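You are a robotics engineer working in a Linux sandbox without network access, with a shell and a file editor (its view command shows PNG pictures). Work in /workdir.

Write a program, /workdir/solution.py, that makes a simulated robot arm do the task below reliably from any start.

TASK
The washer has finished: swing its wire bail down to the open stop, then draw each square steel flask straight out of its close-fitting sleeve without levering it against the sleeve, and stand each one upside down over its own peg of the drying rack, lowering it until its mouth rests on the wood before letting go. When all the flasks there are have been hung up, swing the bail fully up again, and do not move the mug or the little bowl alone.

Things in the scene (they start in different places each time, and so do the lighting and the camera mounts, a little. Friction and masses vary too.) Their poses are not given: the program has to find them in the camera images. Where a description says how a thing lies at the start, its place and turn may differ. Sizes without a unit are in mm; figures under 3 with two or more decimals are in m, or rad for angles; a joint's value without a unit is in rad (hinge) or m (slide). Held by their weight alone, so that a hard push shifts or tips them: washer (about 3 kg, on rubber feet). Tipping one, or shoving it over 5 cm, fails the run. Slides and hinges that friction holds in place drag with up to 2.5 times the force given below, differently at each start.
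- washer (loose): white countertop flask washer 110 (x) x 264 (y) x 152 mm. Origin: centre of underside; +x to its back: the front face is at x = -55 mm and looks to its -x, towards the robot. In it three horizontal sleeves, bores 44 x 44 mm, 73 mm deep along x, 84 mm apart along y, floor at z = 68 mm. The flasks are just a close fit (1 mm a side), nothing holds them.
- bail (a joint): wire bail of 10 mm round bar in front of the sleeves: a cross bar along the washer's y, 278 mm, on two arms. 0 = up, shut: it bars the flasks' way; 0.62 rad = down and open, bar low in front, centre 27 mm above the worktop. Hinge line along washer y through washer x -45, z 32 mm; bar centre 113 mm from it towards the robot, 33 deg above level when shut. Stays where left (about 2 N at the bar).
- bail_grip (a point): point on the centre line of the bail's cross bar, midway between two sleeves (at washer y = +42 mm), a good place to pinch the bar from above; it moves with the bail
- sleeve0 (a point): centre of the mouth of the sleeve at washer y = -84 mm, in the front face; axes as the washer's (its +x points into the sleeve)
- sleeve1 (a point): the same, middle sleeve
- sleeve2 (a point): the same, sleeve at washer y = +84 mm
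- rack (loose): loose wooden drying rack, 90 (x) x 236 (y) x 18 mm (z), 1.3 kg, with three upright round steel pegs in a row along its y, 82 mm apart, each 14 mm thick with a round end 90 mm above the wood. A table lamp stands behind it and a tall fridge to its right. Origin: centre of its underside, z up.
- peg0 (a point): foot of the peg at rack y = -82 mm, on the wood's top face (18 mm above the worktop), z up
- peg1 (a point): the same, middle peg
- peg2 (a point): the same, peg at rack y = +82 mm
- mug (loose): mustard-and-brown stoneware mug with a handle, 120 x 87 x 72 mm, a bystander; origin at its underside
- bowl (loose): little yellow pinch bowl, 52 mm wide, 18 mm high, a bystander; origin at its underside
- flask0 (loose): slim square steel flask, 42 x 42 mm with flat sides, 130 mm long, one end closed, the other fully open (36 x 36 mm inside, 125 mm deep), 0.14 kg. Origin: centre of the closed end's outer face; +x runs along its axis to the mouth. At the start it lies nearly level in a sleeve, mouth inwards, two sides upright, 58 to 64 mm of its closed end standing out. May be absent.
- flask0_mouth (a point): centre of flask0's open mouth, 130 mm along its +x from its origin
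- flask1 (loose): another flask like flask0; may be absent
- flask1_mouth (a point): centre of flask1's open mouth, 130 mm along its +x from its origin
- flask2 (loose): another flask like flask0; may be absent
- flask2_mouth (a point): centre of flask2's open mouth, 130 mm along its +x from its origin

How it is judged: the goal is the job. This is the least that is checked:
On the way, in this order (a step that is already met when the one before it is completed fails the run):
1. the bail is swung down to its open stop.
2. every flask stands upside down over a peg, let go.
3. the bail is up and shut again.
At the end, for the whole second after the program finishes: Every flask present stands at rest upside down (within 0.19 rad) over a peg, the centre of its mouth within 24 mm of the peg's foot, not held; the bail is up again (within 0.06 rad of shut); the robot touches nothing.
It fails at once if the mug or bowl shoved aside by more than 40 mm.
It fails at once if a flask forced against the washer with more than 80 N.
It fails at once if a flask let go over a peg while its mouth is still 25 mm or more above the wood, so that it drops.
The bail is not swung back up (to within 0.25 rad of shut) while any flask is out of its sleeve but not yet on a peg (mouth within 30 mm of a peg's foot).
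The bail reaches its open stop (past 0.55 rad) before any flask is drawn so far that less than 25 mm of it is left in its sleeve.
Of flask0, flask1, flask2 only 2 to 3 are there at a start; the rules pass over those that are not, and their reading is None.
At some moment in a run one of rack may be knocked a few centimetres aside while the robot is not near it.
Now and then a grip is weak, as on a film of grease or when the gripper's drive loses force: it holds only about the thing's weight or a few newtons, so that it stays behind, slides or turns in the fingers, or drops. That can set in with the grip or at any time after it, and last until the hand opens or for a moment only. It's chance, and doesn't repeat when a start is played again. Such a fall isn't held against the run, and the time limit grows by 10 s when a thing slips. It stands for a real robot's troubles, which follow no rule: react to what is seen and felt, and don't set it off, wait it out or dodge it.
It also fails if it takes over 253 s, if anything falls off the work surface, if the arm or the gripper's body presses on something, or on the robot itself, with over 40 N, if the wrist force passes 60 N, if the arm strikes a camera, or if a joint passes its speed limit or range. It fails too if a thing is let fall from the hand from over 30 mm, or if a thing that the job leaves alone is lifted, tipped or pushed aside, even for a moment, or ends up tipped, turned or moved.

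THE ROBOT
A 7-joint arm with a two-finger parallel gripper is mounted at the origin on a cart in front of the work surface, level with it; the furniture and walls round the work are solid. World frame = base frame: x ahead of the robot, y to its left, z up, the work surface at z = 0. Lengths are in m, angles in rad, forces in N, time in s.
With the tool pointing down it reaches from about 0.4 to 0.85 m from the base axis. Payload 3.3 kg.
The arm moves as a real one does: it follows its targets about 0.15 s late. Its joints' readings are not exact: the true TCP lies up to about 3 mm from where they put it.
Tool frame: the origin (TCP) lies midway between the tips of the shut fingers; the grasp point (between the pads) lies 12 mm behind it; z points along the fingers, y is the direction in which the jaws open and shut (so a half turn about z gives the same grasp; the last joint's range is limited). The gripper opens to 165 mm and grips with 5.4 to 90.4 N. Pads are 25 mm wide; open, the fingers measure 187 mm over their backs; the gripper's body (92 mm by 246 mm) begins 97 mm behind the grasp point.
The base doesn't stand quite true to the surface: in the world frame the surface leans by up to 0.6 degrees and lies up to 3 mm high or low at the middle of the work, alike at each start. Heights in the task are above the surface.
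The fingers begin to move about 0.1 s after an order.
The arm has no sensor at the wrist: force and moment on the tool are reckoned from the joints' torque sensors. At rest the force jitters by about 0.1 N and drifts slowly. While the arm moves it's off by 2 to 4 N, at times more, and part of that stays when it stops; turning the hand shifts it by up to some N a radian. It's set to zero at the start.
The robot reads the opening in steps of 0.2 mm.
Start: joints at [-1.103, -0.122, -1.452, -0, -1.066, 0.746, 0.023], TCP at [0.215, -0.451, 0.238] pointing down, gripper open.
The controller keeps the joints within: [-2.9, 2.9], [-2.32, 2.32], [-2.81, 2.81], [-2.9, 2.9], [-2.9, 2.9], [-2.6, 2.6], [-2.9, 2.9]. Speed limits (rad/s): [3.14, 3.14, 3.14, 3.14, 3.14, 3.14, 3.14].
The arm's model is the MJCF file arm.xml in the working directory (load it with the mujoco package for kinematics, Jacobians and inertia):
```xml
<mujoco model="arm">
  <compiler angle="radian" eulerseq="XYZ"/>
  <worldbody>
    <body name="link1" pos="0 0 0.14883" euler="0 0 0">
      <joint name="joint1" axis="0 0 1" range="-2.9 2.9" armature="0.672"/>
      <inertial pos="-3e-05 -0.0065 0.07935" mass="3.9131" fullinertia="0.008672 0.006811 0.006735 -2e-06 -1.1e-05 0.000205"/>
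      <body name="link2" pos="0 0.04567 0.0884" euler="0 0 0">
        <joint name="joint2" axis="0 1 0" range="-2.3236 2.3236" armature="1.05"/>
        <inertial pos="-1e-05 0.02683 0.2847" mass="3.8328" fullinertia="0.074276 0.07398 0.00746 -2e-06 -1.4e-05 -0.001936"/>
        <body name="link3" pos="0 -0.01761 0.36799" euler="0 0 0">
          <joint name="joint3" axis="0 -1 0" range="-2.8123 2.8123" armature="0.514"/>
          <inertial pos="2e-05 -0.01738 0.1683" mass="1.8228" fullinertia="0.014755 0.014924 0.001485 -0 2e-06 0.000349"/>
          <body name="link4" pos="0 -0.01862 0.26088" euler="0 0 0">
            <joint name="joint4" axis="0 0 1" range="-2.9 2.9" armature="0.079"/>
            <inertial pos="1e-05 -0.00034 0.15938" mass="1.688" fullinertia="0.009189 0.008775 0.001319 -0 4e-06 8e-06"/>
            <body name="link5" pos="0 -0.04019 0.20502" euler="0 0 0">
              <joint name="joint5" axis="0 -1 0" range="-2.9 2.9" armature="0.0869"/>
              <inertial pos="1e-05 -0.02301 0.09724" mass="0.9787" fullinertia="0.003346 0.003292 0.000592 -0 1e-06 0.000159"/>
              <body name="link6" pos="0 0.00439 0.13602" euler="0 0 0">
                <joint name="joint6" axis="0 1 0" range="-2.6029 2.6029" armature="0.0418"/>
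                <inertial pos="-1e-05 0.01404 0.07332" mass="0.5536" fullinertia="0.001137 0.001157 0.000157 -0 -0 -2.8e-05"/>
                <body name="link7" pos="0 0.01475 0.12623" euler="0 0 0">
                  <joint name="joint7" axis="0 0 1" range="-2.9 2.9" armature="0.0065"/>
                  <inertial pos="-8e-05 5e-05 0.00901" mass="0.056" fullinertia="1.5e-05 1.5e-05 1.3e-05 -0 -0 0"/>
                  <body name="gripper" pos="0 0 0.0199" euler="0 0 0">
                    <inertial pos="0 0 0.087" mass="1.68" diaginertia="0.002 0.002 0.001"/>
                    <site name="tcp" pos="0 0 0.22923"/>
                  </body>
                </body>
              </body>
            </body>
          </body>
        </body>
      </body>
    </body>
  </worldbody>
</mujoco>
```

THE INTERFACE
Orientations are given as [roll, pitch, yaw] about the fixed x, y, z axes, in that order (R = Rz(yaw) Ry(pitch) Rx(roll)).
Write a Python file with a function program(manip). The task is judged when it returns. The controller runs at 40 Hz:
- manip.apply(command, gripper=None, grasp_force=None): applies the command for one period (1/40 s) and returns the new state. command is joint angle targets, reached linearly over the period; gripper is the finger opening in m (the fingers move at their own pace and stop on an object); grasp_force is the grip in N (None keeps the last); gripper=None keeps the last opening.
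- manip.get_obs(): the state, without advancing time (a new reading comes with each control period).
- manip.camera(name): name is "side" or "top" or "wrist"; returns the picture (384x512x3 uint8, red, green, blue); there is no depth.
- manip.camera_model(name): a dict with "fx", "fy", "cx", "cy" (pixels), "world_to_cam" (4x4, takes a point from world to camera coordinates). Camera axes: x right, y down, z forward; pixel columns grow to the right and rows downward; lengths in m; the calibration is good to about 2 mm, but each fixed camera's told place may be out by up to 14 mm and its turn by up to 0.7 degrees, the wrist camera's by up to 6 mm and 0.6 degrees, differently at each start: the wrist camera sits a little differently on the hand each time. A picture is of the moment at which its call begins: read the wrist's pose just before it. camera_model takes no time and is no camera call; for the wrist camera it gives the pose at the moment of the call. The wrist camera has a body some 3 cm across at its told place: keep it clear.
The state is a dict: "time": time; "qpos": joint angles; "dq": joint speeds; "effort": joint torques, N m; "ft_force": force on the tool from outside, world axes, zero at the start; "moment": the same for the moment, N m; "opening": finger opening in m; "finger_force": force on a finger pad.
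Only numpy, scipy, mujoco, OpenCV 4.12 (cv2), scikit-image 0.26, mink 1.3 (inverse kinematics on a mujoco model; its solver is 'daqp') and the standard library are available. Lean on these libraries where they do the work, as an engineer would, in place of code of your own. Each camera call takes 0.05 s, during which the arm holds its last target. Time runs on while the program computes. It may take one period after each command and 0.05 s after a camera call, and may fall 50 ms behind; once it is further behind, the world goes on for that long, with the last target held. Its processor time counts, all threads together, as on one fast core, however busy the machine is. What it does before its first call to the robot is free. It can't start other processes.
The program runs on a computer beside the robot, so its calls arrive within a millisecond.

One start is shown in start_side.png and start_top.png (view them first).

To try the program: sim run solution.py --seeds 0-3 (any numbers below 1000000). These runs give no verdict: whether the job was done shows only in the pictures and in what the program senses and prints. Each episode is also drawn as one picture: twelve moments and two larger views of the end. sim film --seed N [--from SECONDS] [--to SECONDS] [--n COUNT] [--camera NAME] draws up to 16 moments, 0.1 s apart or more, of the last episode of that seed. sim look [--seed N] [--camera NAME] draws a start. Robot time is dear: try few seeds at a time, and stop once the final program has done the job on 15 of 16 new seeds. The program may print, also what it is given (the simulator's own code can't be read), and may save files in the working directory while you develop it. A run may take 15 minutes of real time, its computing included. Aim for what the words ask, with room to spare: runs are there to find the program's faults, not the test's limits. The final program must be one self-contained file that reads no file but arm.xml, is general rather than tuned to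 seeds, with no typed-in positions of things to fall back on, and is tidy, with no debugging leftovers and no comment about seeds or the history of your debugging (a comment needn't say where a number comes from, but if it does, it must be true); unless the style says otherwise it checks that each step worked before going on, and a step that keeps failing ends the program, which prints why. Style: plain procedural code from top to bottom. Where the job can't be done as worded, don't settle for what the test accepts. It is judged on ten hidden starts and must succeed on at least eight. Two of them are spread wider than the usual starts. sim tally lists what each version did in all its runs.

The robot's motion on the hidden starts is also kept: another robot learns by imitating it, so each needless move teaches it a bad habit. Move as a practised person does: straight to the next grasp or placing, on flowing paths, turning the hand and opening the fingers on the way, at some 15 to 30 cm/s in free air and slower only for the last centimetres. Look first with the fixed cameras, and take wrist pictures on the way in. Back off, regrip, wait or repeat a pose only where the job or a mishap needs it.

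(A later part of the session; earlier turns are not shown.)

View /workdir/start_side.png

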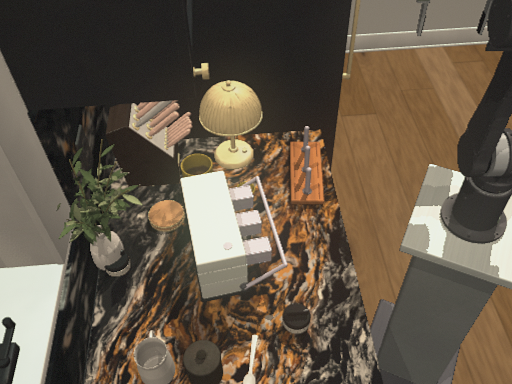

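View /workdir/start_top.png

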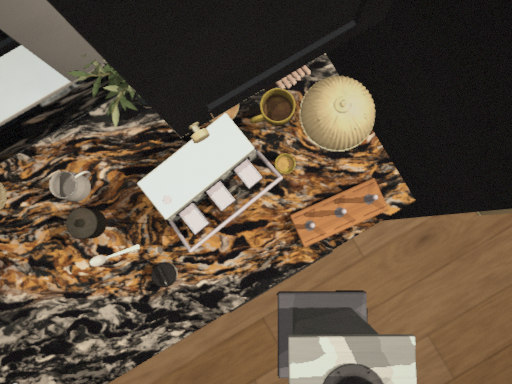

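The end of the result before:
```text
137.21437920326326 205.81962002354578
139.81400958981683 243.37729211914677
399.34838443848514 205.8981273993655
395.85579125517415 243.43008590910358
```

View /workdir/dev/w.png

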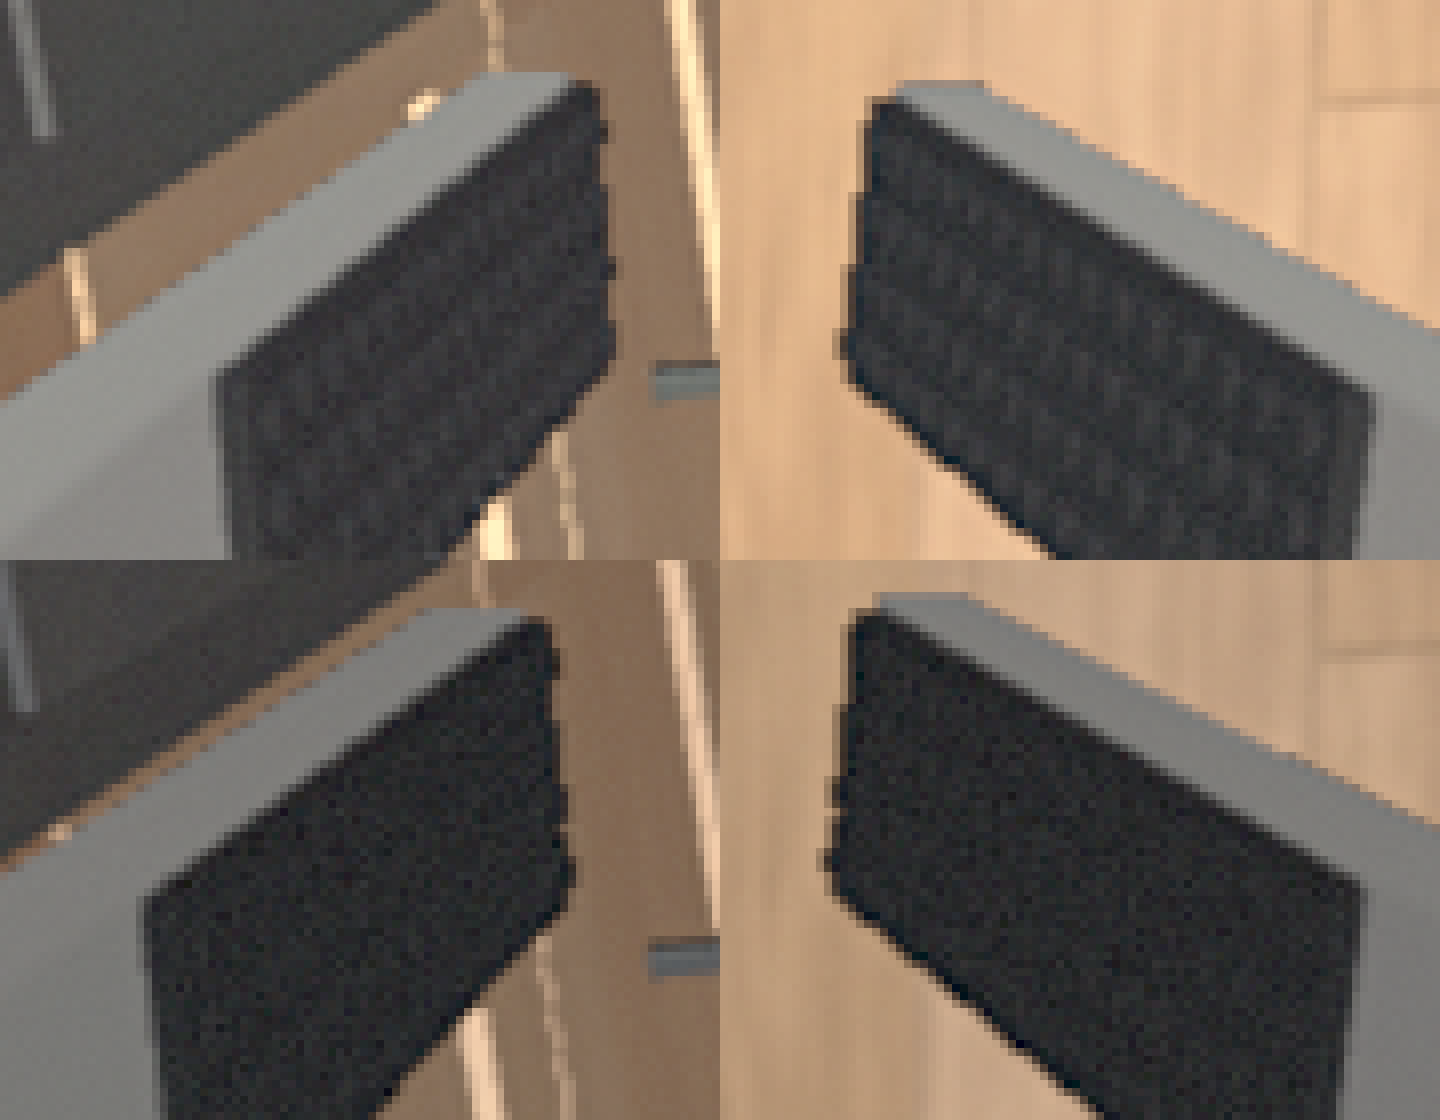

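```bash
cd /workdir; cat > dev/calib.py <<'E'
from common import *
from scipy.optimize import least_squares
from scipy.spatial.transform import Rotation as Ro
from scipy.ndimage import map_coordinates
def holes(img):
    g=cv2.GaussianBlur(img.astype(np.float32).mean(2),(0,0),1.0)
    b=cv2.morphologyEx(g,cv2.MORPH_CLOSE,cv2.getStructuringElement(cv2.MORPH_ELLIPSE,(17,17)))
    r=cv2.GaussianBlur((b-g)/(b+20),(0,0),2.5)
    nom=np.array([(258,167),(327,167),(259,238),(331,238)])
    s=np.minimum.reduce([r[v-35:v+36,u-35:u+36] for u,v in nom]);o=np.array(cv2.minMaxLoc(s)[3])-35
    out=[]
    for u,v in nom+o:
        p=g[v-10:v+11,u-10:u+11];lo=np.percentile(np.r_[p[0],p[-1],p[:,0],p[:,-1]],30)
        w=np.clip((.8*lo-p)/(.15*lo),0,1);yy,xx=np.mgrid[-10:11,-10:11];w*=np.hypot(xx,yy)<9;out.append((u+(w*xx).sum()/w.sum(),v+(w*yy).sum()/w.sum()))
    return np.array(out)
def line(g,a,b,sg,R):
    a=np.array(a,float);b=np.array(b,float);t=(b-a)/np.linalg.norm(b-a);n=np.array([-t[1],t[0]])*sg
    s=np.linspace(.15,.85,16);P=a+s[:,None]*(b-a);o=np.arange(-R,R+.01,.25);X=P[:,None]+o[None,:,None]*n
    v=map_coordinates(g,[X[...,1],X[...,0]],order=1);d=v[:,6:]-v[:,:-6];oo=o[3:-3];k=d.argmax(1)
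    w=np.clip(d-.5*d.max(1,keepdims=True),0,None)*(abs(oo-oo[k][:,None])<2);e=(w*oo).sum(1)/w.sum(1)
    ok=abs(e-np.median(e))<1.5;c=np.polyfit(s[ok],e[ok],1);return np.cross([*(a+c[1]*n),1],[*(b+c.sum()*n),1])
def pads(img):
    g=img.astype(np.float32).mean(2);out=[]
    for poly,sg in (([(92,252),(139,214),(141.5,251),(103,287)],-1),([(466,254),(404,215),(400.5,251),(445,287)],1)):
        poly=np.array(poly);m=np.zeros(g.shape,np.uint8);cv2.fillPoly(m,[poly.astype(np.int32)],1);ring=cv2.dilate(m,np.ones((7,7)))-m;ring[272:]=0;m[272:]=0
        x0,x1=int(poly[:,0].min())-5,int(poly[:,0].max())+5
        k=(ring/ring.sum()-m/m.sum())[205:275,x0:x1].astype(np.float32);s=cv2.matchTemplate(np.log(g+10)[205-25:275+15,x0-25:x1+25],k,cv2.TM_CCORR);poly=poly+np.array(cv2.minMaxLoc(s)[3])-25
        for R in (4,3):
            a,b,c,d=poly;L=[line(g,a+[sg*-2,24],a,sg,R),line(g,a,b,sg,R),line(g,b,c,sg,R),line(g,c,c+(d-c)*.6,sg,R)]
            for i in range(3): p=np.cross(L[i],L[i+1]);poly[i]=p[:2]/p[2]
            poly[3]=d+poly[2]-c
        out+=list(poly[:3])
    return np.array(out)
def bg(img,ref):
    pts=np.float32([(300,60),(420,80),(200,60),(470,160),(360,40),(190,120),(400,150)])[:,None]
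    f=lambda i:cv2.cvtColor(i,cv2.COLOR_RGB2GRAY).astype(np.float32);a,b=f(ref),f(img);out=[]
    for u,v in pts[:,0].astype(int):
        s=cv2.matchTemplate(b[v-32:v+33,u-32:u+33],a[v-22:v+23,u-22:u+23],cv2.TM_CCOEFF_NORMED);s=cv2.resize(s,None,fx=9,fy=9,interpolation=cv2.INTER_CUBIC);out.append(np.array([u,v])+(np.array(cv2.minMaxLoc(s)[3])-4)/9-10)
    return np.array(out)
H=np.array([holes(d['wrist']) for d in ds]);Pd=np.array([pads(d['wrist']) for d in ds]);B=np.array([bg(d['wrist'],ds[0]['wrist']) for d in ds])
m=ds[0]['wrist_model'];C=m['world_to_cam']@fk(ds[0]['obs']['qpos']);f=m['fx'];c=np.array([m['cx'],m['cy']]);N=len(ds)
def pr(X): return f*X[...,:2]/X[...,2:]+c
def un(uv,z): return np.c_[(uv-c)/f,np.ones(len(uv))]*z
def res(x,full=False):
    cams=x[:6*N].reshape(N,6);y=x[6*N:];h=y[:12].reshape(4,3);a,b,L,z0,e1,e2=y[12:18];bb=un(y[18:].reshape(-1,2),1.4)
    w=.08267;p=np.array([[(-b,s*(w+e2),-L),(-a,s*(w+e1),z0),(a,s*w,z0)] for s in (1,-1)]).reshape(-1,3)
    X=np.r_[np.r_[h,p]@C[:3,:3].T+C[:3,3],bb];R=Ro.from_rotvec(cams[:,3:]).as_matrix()
    uv=pr(np.einsum('nij,kj->nki',R,X)+cams[:,None,:3]);r=uv-np.concatenate([H,Pd,B],1)
    if full: return r
    return np.r_[(r/np.r_[[.3]*4,[.4]*6,[.7]*7][:,None]).ravel(),(cams/([.0033]*3+[.006]*3)).ravel(),z0/.001,e1/.001,e2/.002]
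Ci=np.linalg.inv(C);h0=un(H.mean(0),.11)@Ci[:3,:3].T+Ci[:3,3]
x0=np.r_[np.zeros(6*N),h0.ravel(),.012,.012,.045,0,0,0,B.mean(0).ravel()]
s=least_squares(res,x0,loss='soft_l1',x_scale='jac');x=s.x
print(x[:6*N].reshape(N,6)*1000);print('mean',x[:6*N].reshape(N,6).mean(0)*1000,x[:6*N].reshape(N,6).std(0)*1000)
print(x[6*N:6*N+12].reshape(4,3)*1000,x[6*N+12:6*N+18]*1000);r=res(x,True);print(np.sqrt((r**2).mean((0,2))),r.mean(0)[4:10])
E
python dev/calib.py
```

```text
[[-3.1659  1.9823 -0.4222 -1.7746 -2.451  -2.3943]
 [ 3.1183  3.1153 -0.8274 -1.8638 -7.0785 -5.5145]
 [ 1.3291  0.0423 -2.9652 -1.7794 -4.8377 -1.7931]
 [ 0.9941  3.8068  1.5605  0.0226  3.1346  4.7825]
 [ 2.1675 -4.531   0.9107  1.3944 -0.7422  4.5039]
 [ 0.5031 -2.6911  3.8076 -1.9774 -1.1871 -5.9542]
 [ 2.5339  0.79   -4.211  -2.5953 -2.8567 -3.9491]
 [-1.6796 -0.3545 -1.3119 -5.206   2.724  -4.4777]
 [-1.7433  1.3909 -0.9021 -0.9157  3.0738  6.6299]
 [ 2.5359  1.1431 -2.0948  6.382   1.8159 -0.2643]
 [-2.5312  2.3443  3.2283  0.2611 -5.4042 -3.1684]
 [ 1.0938  3.5834  3.0367 -1.6575  7.6584  2.4567]
 [ 1.0218 -1.0497 -3.9698 -0.2673 -5.9968  1.8003]
 [ 2.874   1.4925 -2.8408  5.8998  3.9843  1.8996]
 [ 2.5169  2.7821 -0.753   2.0146 -4.7237 -0.2591]
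 [-3.9463 -1.1929 -3.6856 -8.3061 -5.175   1.2424]]
mean [ 0.4764  0.7909 -0.715  -0.6481 -1.1289 -0.2787] [2.2548 2.246  2.5189 3.4918 4.2428 3.7159]
[[ -56.7257    8.3605 -133.8025]
 [ -56.7367   -6.8972 -133.7988]
 [ -42.7165    8.3339 -139.7135]
 [ -42.655    -7.0663 -139.5264]] [12.447  10.9197 64.1979 -3.3197 -0.1719  2.3211]
[0.1172 0.1541 0.1226 0.2056 1.9228 0.2874 0.2471 1.1074 0.2653 0.2377 0.1105 0.0886 0.1272 0.1444 0.0883 0.1453 0.1169] [[-0.8497  0.5477]
 [ 0.0502  0.2579]
 [-0.0315 -0.2019]
 [ 0.4173  0.2206]
 [ 0.0571 -0.2222]
 [-0.0489  0.1801]]
```

```bash
cd /workdir; cat >> dev/calib.py <<'E'
print(r[:,4:10].reshape(N,-1).round(1))
ims=[]
for d,p,h in zip(ds,Pd,H):
    im=cv2.resize((255*(d['wrist'][:,:,::-1]/255.)**.6).astype(np.uint8),None,fx=4,fy=4)
    for q in np.r_[p,h]: cv2.circle(im,tuple(((q+.5)*4).astype(int)),3,(0,0,255),-1)
    ims.append(np.hstack([im[760:1120,260:640],im[760:1120,1520:1900]]))
cv2.imwrite('dev/w.png',np.vstack([np.hstack(ims[i:i+2]) for i in (0,2,4,6)]))
E
python dev/calib.py | tail -16
```

View /workdir/dev/w.png

```text
[[-4.   2.9  0.3 -0.1  0.1 -0.3 -0.2 -0.1  0.1 -0.   0.1  0.1]
 [ 0.3 -0.3  0.   0.6  0.  -0.6 -0.6 -0.3  0.1 -0.1 -0.4  0.1]
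 [ 0.   0.1 -0.1  0.4 -0.4 -0.1  0.2  0.2  0.3 -0.2 -0.   0.2]
 [ 0.2 -0.3 -0.1  0.6 -0.  -0.6 -0.1 -0.3 -0.2 -0.5  0.2  0.5]
 [ 0.1  0.  -0.1  0.2 -0.  -0.1 -0.1  0.1 -0.  -0.5 -0.1  0.3]
 [ 0.2 -0.  -0.2  0.3 -0.1 -0.2 -0.   0.2  0.1 -0.1  0.1  0.3]
 [ 0.3 -0.3  0.   0.3 -0.2 -0.2  3.2  1.7 -0.1 -0.5 -0.3  0.1]
 [-0.5  0.2  0.2 -0.2  0.1  0.  -0.2  0.  -0.2 -0.4  0.2  0.5]
 [-1.   0.7  0.1  0.1  0.3 -0.5 -0.2 -0.2  0.1 -0.1 -0.2  0.1]
 [ 0.1 -0.3 -0.   0.5 -0.3 -0.1 -0.1 -0.1  0.4  0.1 -0.2 -0. ]
 [ 0.2 -0.5  0.   0.1 -0.1  0.   0.2 -0.2  0.  -0.2  0.1  0.3]
 [ 0.3 -0.3  0.   0.6  0.  -0.1 -0.2 -0.2 -0.1 -0.2  0.1  0.2]
 [-3.3  2.6  0.4 -0.1  0.1 -0.1  1.   0.6  0.  -0.4 -0.5 -0. ]
 [ 0.3 -0.3 -0.   0.5 -0.1 -0.1  4.2  2.4 -0.3 -0.4 -0.1  0. ]
 [ 0.1 -0.5 -0.1  0.5 -0.1 -0.1 -0.2 -0.3  0.1 -0.1  0.3  0.3]
 [-6.9  5.   0.2 -0.1  0.3 -0.3 -0.1 -0.   0.5  0.2 -0.2 -0.1]]
```

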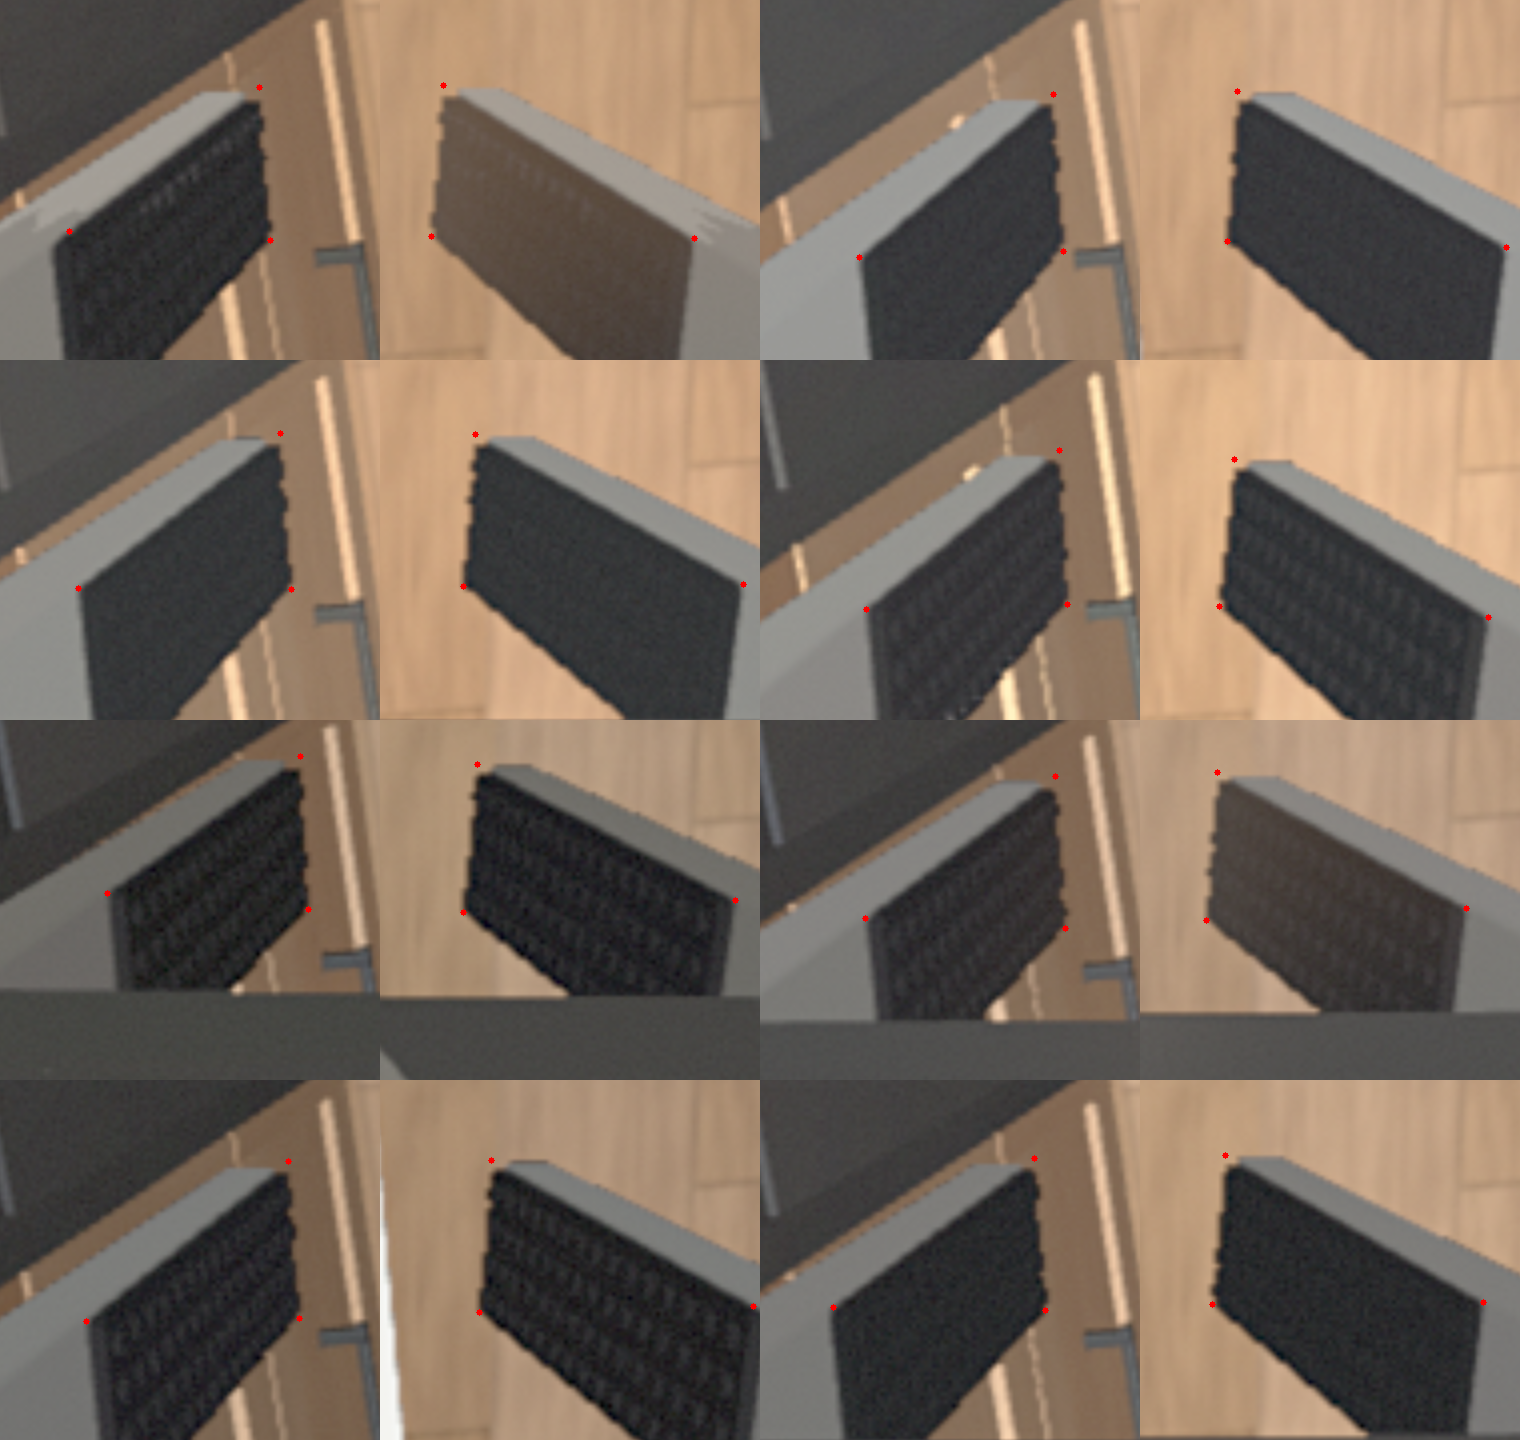

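```bash
cd /workdir; cat > dev/p1_head.py <<'E'
"""Unload the flask washer: bail down, each flask upside down over a peg, bail up.

The fixed cameras find things; the wrist camera refines them on the way in. All pictures
feed one Kalman filter that holds the poses of the cameras, the washer and the rack.
A hand pose is [x, y, z, heading, pitch, spin]: the grasp point and Z-Y-Z Euler angles.
"""
from types import SimpleNamespace

import cv2
import mink
import mujoco
import numpy as np
from scipy.spatial.transform import Rotation

TICK = 1 / 40
GRASP_TO_TCP = 0.012
REACH = (0.33, 0.90)

# Sizes of things, each in its own frame.
WASHER_BOX = np.array([[-0.055, -0.132, 0.0], [0.055, 0.132, 0.152]])
RACK_BOX = np.array([[-0.045, -0.118, 0.0], [0.045, 0.118, 0.018]])
FLASK_BOX = np.array([[0.0, -0.021, -0.021], [0.130, 0.021, 0.021]])
FLASK_LENGTH, FLASK_WIDTH = 0.130, 0.042
SLEEVE_Y = (-0.084, 0.0, 0.084)
SLEEVE_FRONT, SLEEVE_Z, FLASK_END_X = -0.055, 0.089, -0.116
BEZEL_HALF = 0.025
PEG_Y = (-0.082, 0.0, 0.082)
PEG_FOOT, PEG_TIP, PEG_RADIUS = 0.018, 0.108, 0.007
HINGE = np.array([-0.045, 0.0, 0.032])
BAIL_ARM, BAIL_HALF, BAIL_RADIUS = 0.113, 0.139, 0.005
BAIL_RISE, BAIL_OPEN = np.radians(33), 0.62
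# Holes in the hand's bracket, from the grasp point, measured in wrist pictures.
BRACKET_HOLES = np.array([[-56.0, 8.35, -122.1], [-56.0, -6.9, -122.1],
                          [-41.95, 8.35, -127.9], [-41.95, -7.0, -127.9]]) / 1000

# The filter's state: a small shift and turn of each of these, in its own frame.
SLOT = {name: slice(6 * i, 6 * i + 6)
        for i, name in enumerate(("top", "side", "wrist", "washer", "rack"))}
LIGHT, WOOD, STEEL = range(3)
RANDOM = np.random.default_rng(0)


# ---------------------------------------------------------------- geometry

def frame(position=(0, 0, 0), turn=(0, 0, 0)):
    """4x4 pose from a position and a rotation vector."""
    pose = np.eye(4)
    pose[:3, :3] = cv2.Rodrigues(np.array(turn, float))[0]
    pose[:3, 3] = position
    return pose


def moved(pose, points):
    return np.asarray(points) @ pose[:3, :3].T + pose[:3, 3]


def unit(vectors):
    return vectors / np.linalg.norm(vectors, axis=-1, keepdims=True)


def heading(pose):
    return np.arctan2(pose[1, 0], pose[0, 0])


def wrapped(angle):
    return (angle + np.pi) % (2 * np.pi) - np.pi


def hand_frame(pose):
    matrix = frame(pose[:3])
    matrix[:3, :3] = Rotation.from_euler("ZYZ", pose[3:]).as_matrix()
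    return matrix


def bail_frame(s, angle):
    """Origin on the hinge line, the arms along -x."""
    return s.pose["washer"] @ frame(HINGE, (0, BAIL_RISE - angle, 0))


def in_sleeve(s, sleeve):
    return s.pose["washer"] @ frame((FLASK_END_X, SLEEVE_Y[sleeve], SLEEVE_Z))


def on_peg(s, peg, turn):
    """Pose of a flask standing over a peg, turned by `turn` on the rack."""
    top = frame((0, PEG_Y[peg], PEG_FOOT + FLASK_LENGTH), (0, 0, turn))
    return s.pose["rack"] @ top @ frame(turn=(0, np.pi / 2, 0))


# ---------------------------------------------------------------- the robot's model of the scene

def build_scene(s, lamp=None, walls=()):
    """A MuJoCo model for clearances and lines of sight. Group 3 hides nothing from view."""
    fixed = [f'<geom group="3" type="box" fromto="{a[0]} {a[1]} 0.4 {b[0]} {b[1]} 0.4" size="0.5 0.002"/>'
             for a, b in walls]
    if lamp is not None:
        fixed.append('<geom type="sphere" pos="{} {} {}" size="{}"/>'.format(*lamp))
    pegs = [f'<geom type="capsule" fromto="0 {y} 0.018 0 {y} 0.101" size="0.007"/>' for y in PEG_Y]
    flask = 'pos="0.065 0 0" size="0.065 0.021 0.021"'
    flasks = [f'<body name="flask{i}" mocap="true"><geom {flask}/></body>' for i in range(3)]
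    links = [f'<body name="link{i}" mocap="true"><geom type="capsule" conaffinity="0" '
             f'fromto="0 0 0 0 0 {length}" size="{radius}"/></body>'
             for i, length, radius in ((2, 0.37, 0.07), (3, 0.26, 0.07), (4, 0.2, 0.08), (5, 0.14, 0.06))]
    s.scene = mujoco.MjData(mujoco.MjModel.from_xml_string(f"""
    <mujoco>
      <default>
        <geom type="box" contype="0" conaffinity="1" margin="0.02"/>
        <default class="moving"><geom contype="1" conaffinity="0"/></default>
      </default>
      <worldbody>
        <geom group="3" type="plane" size="2 2 1"/>
        <geom type="capsule" fromto="0 0 0 0 0 0.237" size="0.09"/>
        {"".join(fixed + flasks + links)}
        <body name="washer" mocap="true"><geom pos="0 0 0.076" size="0.055 0.132 0.076"/></body>
        <body name="rack" mocap="true"><geom pos="0 0 0.009" size="0.045 0.118 0.009"/>{"".join(pegs)}</body>
        <body name="hand" childclass="moving"><freejoint/>
          <geom pos="0 0 -0.1715" size="0.030 0.123 0.0455"/>
          <geom pos="0 0 -0.112" size="0.016 0.123 0.015"/>
          <geom pos="-0.044 0 -0.126" size="0.020 0.015 0.009"/>
          <geom group="3" type="sphere" pos="-0.066 0.012 -0.198" size="0.024"/>
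          <geom type="capsule" fromto="0 0 -0.25 0 0 -0.365" size="0.045"/>
          <geom name="left" pos="0 0.03 -0.043" size="0.0125 0.007 0.055"/>
          <geom name="right" pos="0 -0.03 -0.043" size="0.0125 0.007 0.055"/>
        </body>
        <body name="held" childclass="moving"><freejoint/><geom {flask}/></body>
      </worldbody>
    </mujoco>"""))


def put(s, name, pose):
    """Place a body of the scene model; None takes it out of the way."""
    body = s.scene.model.body(name)
    pose = frame((0, 0, 5 + body.id)) if pose is None else pose
    quat = np.zeros(4)
    mujoco.mju_mat2Quat(quat, pose[:3, :3].ravel())
    if body.mocapid[0] >= 0:
        s.scene.mocap_pos[body.mocapid[0]], s.scene.mocap_quat[body.mocapid[0]] = pose[:3, 3], quat
    else:
        start = s.scene.model.jnt_qposadr[body.jntadr[0]]
        s.scene.qpos[start:start + 7] = np.r_[pose[:3, 3], quat]


def arrange(s, opening, sleeves=None, pegs=None):
    """Bring the scene model up to date, with flasks in the given sleeves and on the given pegs."""
    flasks = [in_sleeve(s, i) for i in (s.sleeves if sleeves is None else sleeves)]
    flasks += [on_peg(s, *item) for item in (s.pegs if pegs is None else pegs).items()]
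    for i in range(3):
        put(s, f"flask{i}", flasks[i] if i < len(flasks) else None)
    for name in ("washer", "rack"):
        put(s, name, s.pose[name])
    s.scene.model.geom("left").pos[1] = opening / 2 + 0.006
    s.scene.model.geom("right").pos[1] = -opening / 2 - 0.006


def in_sight(s, view, points, body):
    """Which of these world points on `body` show in the picture."""
    model = s.scene.model
    arrange(s, view.opening)
    put(s, "hand", view.hand)
    put(s, "held", None if s.held is None else view.hand @ s.held)
    for name, pose in view.links.items():
        put(s, name, pose)
    mujoco.mj_kinematics(model, s.scene)
    eye = camera_pose(s, view)[:3, 3].copy()
    reach = np.linalg.norm(points - eye, axis=1)
    hits, distance = np.zeros(len(points), np.int32), np.zeros(len(points))
    mujoco.mj_multiRay(model, s.scene, eye, unit(points - eye).ravel(), np.uint8([1, 0, 0, 0, 0, 0]), True,
                       model.body(body).id if body else -1, hits, distance, None, len(points), 3.0)
    pixels = project(s, view, points)
    inside = ((pixels > 3) & (pixels < np.array(view.image.shape[1::-1]) - 4)).all(axis=1)
    return inside & ((hits < 0) | (distance > reach - 0.003))


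# ---------------------------------------------------------------- pictures

def measured_hand(s):
    s.joints.update(s.obs["qpos"])
    tcp = s.joints.get_transform_frame_to_world("tcp", "site").as_matrix()
    return tcp @ frame((0, 0, -GRASP_TO_TCP))


def take_picture(s, name):
    """A picture, with the arm's pose at that moment and how light, wooden and steely each pixel is."""
    s.obs = s.manip.get_obs()
    hand, lens = measured_hand(s), s.manip.camera_model(name)
    links = {f"link{i}": s.joints.get_transform_frame_to_world(f"link{i}", "body").as_matrix()
             for i in range(2, 6)}
    if name not in s.pose:
        told = np.linalg.inv(lens["world_to_cam"])
        s.pose[name] = np.linalg.inv(hand) @ told if name == "wrist" else told
    image = s.manip.camera(name).astype(np.float32) / 255
    hue, saturation, value = cv2.split(cv2.cvtColor(image, cv2.COLOR_RGB2HSV))
    light = np.sqrt(value * (1 - saturation))
    wood = (np.clip((9 - abs(hue - 26)) / 3, 0, 1) * np.clip((0.2 - abs(saturation - 0.56)) / 0.06, 0, 1)
            * np.clip((value - 0.22) / 0.2, 0, 1))
    steel = np.clip((0.3 - saturation) / 0.2, 0, 1) * np.clip((value - 0.15) / 0.2, 0, 1)
    return SimpleNamespace(
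        name=name, image=image, hand=hand, links=links, opening=s.obs["opening"],
        hsv=(hue, saturation, value), channels=(light, wood, steel),
        focal=np.array([lens["fx"], lens["fy"]]), centre=np.array([lens["cx"], lens["cy"]]))


def camera_pose(s, view):
    return view.hand @ s.pose["wrist"] if view.name == "wrist" else s.pose[view.name]


def project(s, view, points):
    local = moved(np.linalg.inv(camera_pose(s, view)), points)
    return view.focal * local[..., :2] / np.maximum(local[..., 2:], 0.01) + view.centre


def rays(s, view, pixels):
    """The camera's place and the world directions of these pixels."""
    pose = camera_pose(s, view)
    local = np.c_[(np.atleast_2d(pixels) - view.centre) / view.focal, np.ones(len(np.atleast_2d(pixels)))]
    return pose[:3, 3], unit(local @ pose[:3, :3].T)


def sample(picture, pixels):
    flat = pixels.reshape(len(pixels), -1, 2).astype(np.float32)
    return cv2.remap(picture, flat, None, cv2.INTER_LINEAR).reshape(pixels.shape[:-1])


# ---------------------------------------------------------------- outlines and their fit

def pieces(a, b, outward, channel, length=0.03):
    """An edge cut into rows of [start, end, outward direction, channel]."""
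    ends = np.linspace(a, b, max(1, round(np.linalg.norm(b - a) / length)) + 1)
    return [np.r_[p, q, outward, channel] for p, q in zip(ends, ends[1:])]


def rod_outline(a, b, radius, eye, channel):
    a, b = np.array(a, float), np.array(b, float)
    side = unit(np.cross(b - a, a - eye))
    return [row for out in (side, -side) for row in pieces(a + radius * out, b + radius * out, out, channel)]


def box_outline(box, radius, eye, channel):
    """Silhouette, from `eye`, of a box whose edges are rounded."""
    rows, core = [], box + [[radius], [-radius]]
    facing = np.array([eye < box[0], eye > box[1]])
    for along, i, j in ((0, 1, 2), (1, 2, 0), (2, 0, 1)):
        for p, q in ((0, 0), (0, 1), (1, 0), (1, 1)):
            if facing[p, i] != facing[q, j]:
                ends = core + [[0.002], [-0.002]]
                ends[:, i], ends[:, j] = core[p, i], core[q, j]
                out = unit(np.cross(ends[1] - ends[0], ends[0] - eye))
                out *= np.sign(out @ (ends[0] - box.mean(axis=0)))
                rows += pieces(*(ends + radius * out), out, channel)
    return rows


def washer_outline(eye):
    """The case's upper silhouette, the lid's near edges and the sleeves' black frames."""
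    rows = [row for row in box_outline(WASHER_BOX, 0.004, eye, LIGHT) if min(row[2], row[5]) > 0.05]
    x, y, z = WASHER_BOX[1] - 0.0012
    if eye[0] < -x:
        rows += pieces(np.array([-x, 0.006 - y, z]), np.array([-x, y - 0.006, z]), (-1, 0, -1), LIGHT)
    if eye[1] > y:
        rows += pieces(np.array([0.006 - x, y, z]), np.array([x - 0.006, y, z]), (0, 1, -1), LIGHT)
    if eye[0] < -0.15 and np.linalg.norm(eye) < 0.7:
        for centre in SLEEVE_Y:
            left, right = (np.array([SLEEVE_FRONT, centre + k * BEZEL_HALF, 0.090 + BEZEL_HALF]) for k in (1, -1))
            rows += pieces(left, right, (0, 0, -1), LIGHT)
            rows += pieces(left, left - [0, 0, 0.035], (0, -1, 0), LIGHT)
            rows += pieces(right, right - [0, 0, 0.035], (0, 1, 0), LIGHT)
    return rows


def rack_outline(eye):
    rows = box_outline(RACK_BOX, 0.003, eye, WOOD)
    for y in PEG_Y:
        rows += rod_outline((0, y, PEG_FOOT + 0.012), (0, y, PEG_TIP - 0.006), PEG_RADIUS, eye, STEEL)
    return rows


def bail_outline(eye):
    rows = rod_outline((-BAIL_ARM, -0.13, 0), (-BAIL_ARM, 0.13, 0), BAIL_RADIUS, eye, STEEL)
    for y in (-BAIL_HALF, BAIL_HALF):
        rows += rod_outline((-0.105, y, 0), (-0.025, y, 0), BAIL_RADIUS, eye, STEEL)
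    return rows


def visible_edges(s, view, pose, outline, body):
    """The pieces of an outline that show in a picture: ends, middles, pixels and pixel normals."""
    rows = np.array(outline(moved(np.linalg.inv(pose), camera_pose(s, view)[:3, 3])))
    ends = moved(pose, rows[:, :6].reshape(-1, 2, 3))
    pixels = project(s, view, ends)
    along = pixels[:, 1] - pixels[:, 0]
    keep = in_sight(s, view, ends.reshape(-1, 3), body).reshape(-1, 2).all(axis=1)
    keep &= np.linalg.norm(along, axis=1) > 4
    rows, ends, pixels, normals = rows[keep], ends[keep], pixels[keep], unit(along[keep]) @ [[0, 1], [-1, 0]]
    outward = project(s, view, ends[:, 0] + 0.001 * rows[:, 6:9] @ pose[:3, :3].T) - pixels[:, 0]
    normals *= np.sign((normals * outward).sum(axis=1, keepdims=True))
    return SimpleNamespace(middles=ends.mean(axis=1), pixels=pixels, normals=normals, channel=rows[:, 9])


def edge_strength(view, edges, offsets):
    """How sharply each piece's channel falls outwards, at these pixel offsets along its normal."""
    spots = edges.pixels[:, :1] + np.linspace(0.06, 0.94, 8)[:, None] * np.diff(edges.pixels, axis=1)
    spots = spots[:, :, None] + offsets[:, None] * edges.normals[:, None, None]
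    strength = np.zeros((len(spots), len(offsets)))
    for channel, knee in ((LIGHT, 0.2), (WOOD, 0.7), (STEEL, 0.7)):
        rows = edges.channel == channel
        if rows.any():
            step = edges.normals[rows, None, None]
            fall = (sample(view.channels[channel], spots[rows] - step)
                    - sample(view.channels[channel], spots[rows] + step))
            strength[rows] = np.tanh(fall / knee).mean(axis=1)
    return strength


def pixel_jacobian(s, view, points, normals, body=None):
    """Change of the points' pixels along `normals` with the filter's state."""
    camera = camera_pose(s, view)
    local = moved(np.linalg.inv(camera), points)
    scaled = normals * view.focal / local[:, 2:]
    slope = np.c_[scaled, -(scaled * local[:, :2]).sum(axis=1) / local[:, 2]]
    jacobian = np.zeros((len(points), len(s.covariance)))
    jacobian[:, SLOT[view.name]] = -np.c_[slope, np.cross(local, slope)]
    if body:
        slope = slope @ camera[:3, :3].T @ s.pose[body][:3, :3]
        jacobian[:, SLOT[body]] = np.c_[slope, np.cross(moved(np.linalg.inv(s.pose[body]), points), slope)]
    return jacobian


def correct(s, poses, change):
    for name in poses.keys() & SLOT.keys():
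        s.pose[name] = poses[name] @ frame(*change[SLOT[name]].reshape(2, 3))


def loosen(s, name, spread):
    s.covariance[SLOT[name], SLOT[name]] += np.diag(np.square(spread))


def best_guess(strength, offsets, jacobian, covariance):
    """The likely change of state that lays most pieces on edges (cross-entropy search)."""
    root = np.linalg.cholesky(covariance)
    gains, sizes, directions = np.linalg.svd(jacobian @ root, full_matrices=False)
    gains, directions = gains[:, :5] * sizes[:5], directions[:5]
    draws = 1.3 * RANDOM.standard_normal((1500, len(directions)))
    step = offsets[1] - offsets[0]
    for blur in (2.0, 1.5, 1.0, 0.6):
        smooth = cv2.GaussianBlur(np.maximum(strength, 0) ** 2, (0, 1), blur / step) * (1 + blur)
        index = np.clip(np.rint((draws @ gains.T - offsets[0]) / step), 0, len(offsets) - 1).astype(int)
        score = smooth[np.arange(len(smooth)), index].sum(axis=1) - 0.1 * (draws ** 2).sum(axis=1)
        elite = draws[np.argsort(-score)[:12]]
        jitter = np.minimum(0.5, blur / np.abs(gains).max(axis=0))
        draws = np.r_[elite, np.repeat(elite, 50, axis=0) + jitter * RANDOM.standard_normal((600, len(jitter)))]
    return root @ directions.T @ elite[0]


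def refine(s, view, body, least=0.45):
    """Update the filter with a body's outline. False, and no change, if too little of it is found."""
    outline = washer_outline if body == "washer" else rack_outline
    before, change, offsets = dict(s.pose), np.zeros(len(s.covariance)), np.arange(-3, 3.1, 0.5)
    for search in (True, False, False):
        edges = visible_edges(s, view, s.pose[body], outline, body)
        if len(edges.middles) < 6:
            s.pose = before
            return False
        jacobian = pixel_jacobian(s, view, edges.middles, edges.normals, body)
        if search:
            span = min(60, 3 + 3 * np.sqrt(((jacobian @ s.covariance) * jacobian).sum(axis=1).max()))
            wide = np.arange(-span, span, 1.0)
            change = best_guess(edge_strength(view, edges, wide), wide, jacobian, s.covariance)
        else:
            strength = edge_strength(view, edges, offsets)
            peak, where = strength.max(axis=1), offsets[strength.argmax(axis=1)]
            mass = np.maximum(strength - 0.5 * peak[:, None], 1e-9) * (abs(offsets - where[:, None]) < 2.1)
            found = (mass @ offsets) / mass.sum(axis=1) + jacobian @ change
            depth = np.linalg.norm(edges.middles - camera_pose(s, view)[:3, 3], axis=1)
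            noise = 0.4 + 0.0008 * view.focal[0] / depth
            for _ in range(4):
                misfit = (found - jacobian @ change) / noise
                weight = (peak > 0.3) * peak / (noise * (1 + misfit ** 2 / 3)) ** 2
                covariance = np.linalg.inv(np.linalg.inv(s.covariance) + jacobian.T * weight @ jacobian)
                change = covariance @ (jacobian.T @ (weight * found))
        correct(s, before, change)
    s.support = np.mean((peak > 0.3) & (abs(misfit) < 1.5)), len(peak)
    if s.support[0] < least:
        s.pose = before
        return False
    s.covariance = (covariance + covariance.T) / 2
    return True


def calibrate_wrist(s, view):
    """Find how the wrist camera sits on the hand from the four holes in the bracket."""
    grey, holes = view.hsv[2], moved(view.hand, BRACKET_HOLES)
    plate = cv2.morphologyEx(grey, cv2.MORPH_CLOSE, np.ones((15, 15)))
    spots = cv2.GaussianBlur((plate - grey) / (plate + 0.08), (0, 0), 2.5)
    told = np.rint(project(s, view, holes)).astype(int)
    fit = np.minimum.reduce([spots[v - 35:v + 36, u - 35:u + 36] for u, v in told])
    _, darkness, _, shift = cv2.minMaxLoc(fit)
    if darkness < 0.1:
        return
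    found, (rows, columns) = [], np.mgrid[-9:10, -9:10]
    for u, v in told + shift - 35:
        patch, disc = grey[v - 9:v + 10, u - 9:u + 10], np.hypot(rows, columns) < 8.5
        mass = np.clip((0.8 - patch / np.percentile(patch[~disc], 30)) / 0.15, 1e-6, 1) * disc
        found.append([u + np.average(columns, weights=mass), v + np.average(rows, weights=mass)])
    before, change = dict(s.pose), np.zeros(len(s.covariance))
    for _ in range(3):
        jacobian = pixel_jacobian(s, view, np.repeat(holes, 2, axis=0), np.tile(np.eye(2), (4, 1))) / 0.5
        misfit = (found - project(s, view, holes)).ravel() / 0.5
        covariance = np.linalg.inv(np.linalg.inv(s.covariance) + jacobian.T @ jacobian)
        change = covariance @ jacobian.T @ (misfit + jacobian @ change)
        correct(s, before, change)
    s.covariance = covariance
    loosen(s, "wrist", [0.0003, 0.0005, 0.0005, 0, 0, 0])


# ---------------------------------------------------------------- finding things

def find_top_face(s, view, mask, box):
    """Pose of the box, within reach, whose top face best fits a mask of the top picture."""
    cell, count, best = 0.005, 220, (-1, None)
    inner = np.rint((box[1, :2] - box[0, :2]) / cell / 2).astype(int) * 2 - 1
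    outer = inner + 6
    lens = np.array([[view.focal[0], 0, view.centre[0]], [0, view.focal[1], view.centre[1]], [0, 0, 1]])
    grid = np.dstack(np.meshgrid(*[cell * (np.arange(count) - count / 2)] * 2))
    middle = np.r_[camera_pose(s, view)[:2, 3], box[1, 2]]
    for yaw in np.radians(np.arange(0, 180, 5)):
        plane = frame(middle, (0, 0, yaw))
        cells = plane @ [[cell, 0, grid.min()], [0, cell, grid.min()], [0, 0, 0], [0, 0, 1]]
        flat = cv2.warpPerspective(mask, lens @ np.linalg.inv(camera_pose(s, view))[:3] @ cells, (count, count),
                                   flags=cv2.INTER_LINEAR | cv2.WARP_INVERSE_MAP)
        filled, around = (cv2.boxFilter(flat, -1, tuple(size), normalize=False) for size in (inner, outer))
        score = filled / inner.prod() - (around - filled) / (outer.prod() - inner.prod())
        base = np.linalg.inv(plane)[:2, 3]
        distance = np.hypot(grid[..., 0] - base[0], grid[..., 1] - base[1])
        _, fit, _, spot = cv2.minMaxLoc(score, np.uint8((distance > REACH[0]) & (distance < REACH[1])))
        if fit > best[0]:
            x, y = (cells @ [*spot, 1])[:2]
            best = fit, frame((x, y, 0), (0, 0, yaw if x * np.cos(yaw) + y * np.sin(yaw) > 0 else yaw - np.pi))
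    return best[1] if best[0] > 0.25 else None


def largest_blob(mask, width):
    """Contour of the largest part of a mask that is at least `width` pixels wide."""
    disc = cv2.getStructuringElement(cv2.MORPH_ELLIPSE, (width, width))
    contours, _ = cv2.findContours(cv2.morphologyEx(np.uint8(mask), cv2.MORPH_OPEN, disc),
                                   cv2.RETR_EXTERNAL, cv2.CHAIN_APPROX_NONE)
    return max(contours, key=cv2.contourArea, default=None)


def lamp_circle(s, view):
    """Centre and radius of the cream lampshade in a picture, or None."""
    hue, saturation, value = cv2.split(cv2.cvtColor(cv2.blur(view.image, (3, 3)), cv2.COLOR_RGB2HSV))
    cream = np.uint8((hue > 34) & (hue < 65) & (saturation > 0.13) & (saturation < 0.55) & (value > 0.35))
    corners = np.stack(np.meshgrid(*WASHER_BOX.T), axis=-1).reshape(-1, 3)
    cv2.fillConvexPoly(cream, cv2.convexHull(np.int32(project(s, view, moved(s.pose["washer"], corners)))), 0)
    blob = largest_blob(cv2.medianBlur(cream, 5), 17)
    return None if blob is None else cv2.minEnclosingCircle(blob)


def map_surroundings(s, top, side, circles, dark):
    """Put the lampshade (a ball) and the tall black furniture (walls) into the scene model."""
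    lamp, walls = None, []
    if None not in circles:
        eyes, lines = zip(*(rays(s, view, circle[0]) for view, circle in zip((top, side), circles)))
        depth = np.linalg.lstsq(np.c_[lines[0][0], -lines[1][0]], eyes[1] - eyes[0], rcond=None)[0][0]
        lamp = np.r_[eyes[0] + depth * lines[0][0], 0]
        lamp[3] = circles[0][1] / top.focal[0] * moved(np.linalg.inv(s.pose["top"]), lamp[:3])[2]
    if dark is not None:
        eye, lines = rays(s, top, cv2.approxPolyDP(dark, 3, True)[:, 0])
        foot = eye - lines * eye[2] / lines[:, 2:]
        walls = list(zip(foot, np.roll(foot, 1, axis=0)))
    build_scene(s, lamp, walls)
    s.debug = lamp, walls


def steel_share(s, view, points):
    return sample(view.channels[STEEL], project(s, view, points)[None]).mean()


def filled_sleeves(s, views):
    patch = np.stack(np.meshgrid(np.linspace(0.008, 0.04, 7), np.linspace(-0.014, 0.014, 7), 0.021), -1)
    s.shares=[[steel_share(s, view, moved(in_sleeve(s, i), patch.reshape(-1, 3))) for view in views] for i in range(3)]
    return [i for i in range(3) if np.mean(s.shares[i]) > 0.7]


def bail_angle(s, views):
    """The angle at which the bail's outline lies best on edges of the pictures."""
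    angles, fits = np.arange(-0.04, BAIL_OPEN + 0.05, 0.02), []
    for angle in angles:
        seen = [(view, visible_edges(s, view, bail_frame(s, angle), bail_outline, None)) for view in views]
        fits.append(sum(edge_strength(view, edges, np.arange(-1.0, 2)).sum() for view, edges in seen))
    s.fits=np.array(fits)
    return angles[np.argmax(fits)]


def start(manip):
    model = mujoco.MjModel.from_xml_path("arm.xml")
    s = SimpleNamespace(manip=manip, joints=mink.Configuration(model), pose={}, sleeves=[], pegs={}, held=None,
                        covariance=np.zeros((30, 30)))
    build_scene(s)
    return s


def survey(s):
    top, side, wrist = (take_picture(s, name) for name in ("top", "side", "wrist"))
    for name in ("top", "side"):
        loosen(s, name, [0.008] * 3 + [0.007] * 3)
    loosen(s, "wrist", [0.003] * 3 + [0.004] * 3)
    calibrate_wrist(s, wrist)
    hue, saturation, value = top.hsv
    for name, mask, box in (("washer", (saturation < 0.24) & (value > 0.55), WASHER_BOX),
                            ("rack", top.channels[WOOD] * (value > 0.5), RACK_BOX)):
        s.pose[name] = find_top_face(s, top, np.float32(mask), box)
        loosen(s, name, [0.02, 0.02, 0.0025, 0.005, 0.005, 0.04])
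    s.log=[]
    for view in (top, side):
        for name in ("washer", "rack"):
            s.log.append((refine(s, view, name),round(s.support[0],2),s.support[1]))
    s.sleeves = filled_sleeves(s, (top, side))
    s.first = top, side, [lamp_circle(s, view) for view in (top, side)], largest_blob(cv2.blur(value, (3, 3)) < 0.19, 31)
    map_surroundings(s, *s.first)
E
cat > dev/viz.py <<'E'
import numpy as np,cv2
class Fake:
    def __init__(s,pics): s.pics=pics;s.i=0
    def get_obs(s): return s.pics[s.i]['obs']
    def camera_model(s,n): assert s.pics[s.i]['cam']==n,(n,s.pics[s.i]['cam']);return s.pics[s.i]['model']
    def camera(s,n): s.i+=1;return s.pics[s.i-1]['img']
def startpics(d): return [dict(cam=n,obs=d['obs'],model=d[n+'_model'],img=d[n]) for n in ('top','side','wrist')]
def draw(S,s,view,k=2,extra=(),bodies=('washer','rack')):
    im=cv2.resize((view.image[:,:,::-1]*255).astype(np.uint8),None,fx=k,fy=k,interpolation=cv2.INTER_CUBIC)
    for pose,o,b in [(s.pose[b],getattr(S,b+'_outline'),b) for b in bodies]+list(extra):
        e=S.visible_edges(s,view,pose,o,b)
        for p,c in zip(e.pixels,e.channel):
            a,bb=((p+.5)*k-.5);a,bb=a*.8+bb*.2,a*.2+bb*.8
            cv2.line(im,tuple((a*16).astype(int)),tuple((bb*16).astype(int)),[(255,0,255),(0,255,0),(255,255,0)][int(c)],1,cv2.LINE_AA,4)
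    return im
def sheet(ims,f,c=3):
    ims=list(ims)
    while len(ims)%c: ims.append(ims[0]*0)
    cv2.imwrite(f,np.vstack([np.hstack(ims[i:i+c]) for i in range(0,len(ims),c)]))
E
cat > dev/t7.py <<'E'
from common import *
from viz import *
import p1_head as S,time
ims=[];im2=[]
for d in ds:
    s=S.start(Fake(startpics(d)));t=time.process_time();S.survey(s);t=time.process_time()-t
    t2=time.process_time();a=S.bail_angle(s,s.first[:2]);t2=time.process_time()-t2
    print('%.2f %.2f'%(t,t2),[(int(a),float(b),c) for a,b,c in s.log],s.sleeves,np.round(s.shares,2).ravel(),s.debug[0],round(a,2))
    top,side=s.first[:2];im=draw(S,s,top);
    for a,b in s.debug[1]: cv2.line(im,*[tuple((S.project(s,top,x)*2).astype(int)) for x in (a,b)],(0,0,255),1)
    i2=draw(S,s,side)
    for i,c in zip((im,i2),s.first[2]): cv2.circle(i,(int(c[0][0]*2),int(c[0][1]*2)),int(c[1]*2),(0,0,255),1)
    ims.append(im[120:600,220:900]);im2.append(i2[140:660,320:720])
sheet(ims[:9],'dev/w.png');sheet(im2[:12],'dev/w2.png',4)
E
python dev/t7.py
```

```text
Traceback (most recent call last):
  File "/workdir/dev/t7.py", line 6, in <module>
    s=S.start(Fake(startpics(d)));t=time.process_time();S.survey(s);t=time.process_time()-t
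                                                        ~~~~~~~~^^^
  File "/workdir/dev/p1_head.py", line 507, in survey
    calibrate_wrist(s, wrist)
    ~~~~~~~~~~~~~~~^^^^^^^^^^
  File "/workdir/dev/p1_head.py", line 407, in calibrate_wrist
    covariance = np.linalg.inv(np.linalg.inv(s.covariance) + jacobian.T @ jacobian)
                               ~~~~~~~~~~~~~^^^^^^^^^^^^^^
numpy.linalg.LinAlgError: Singular matrix
```

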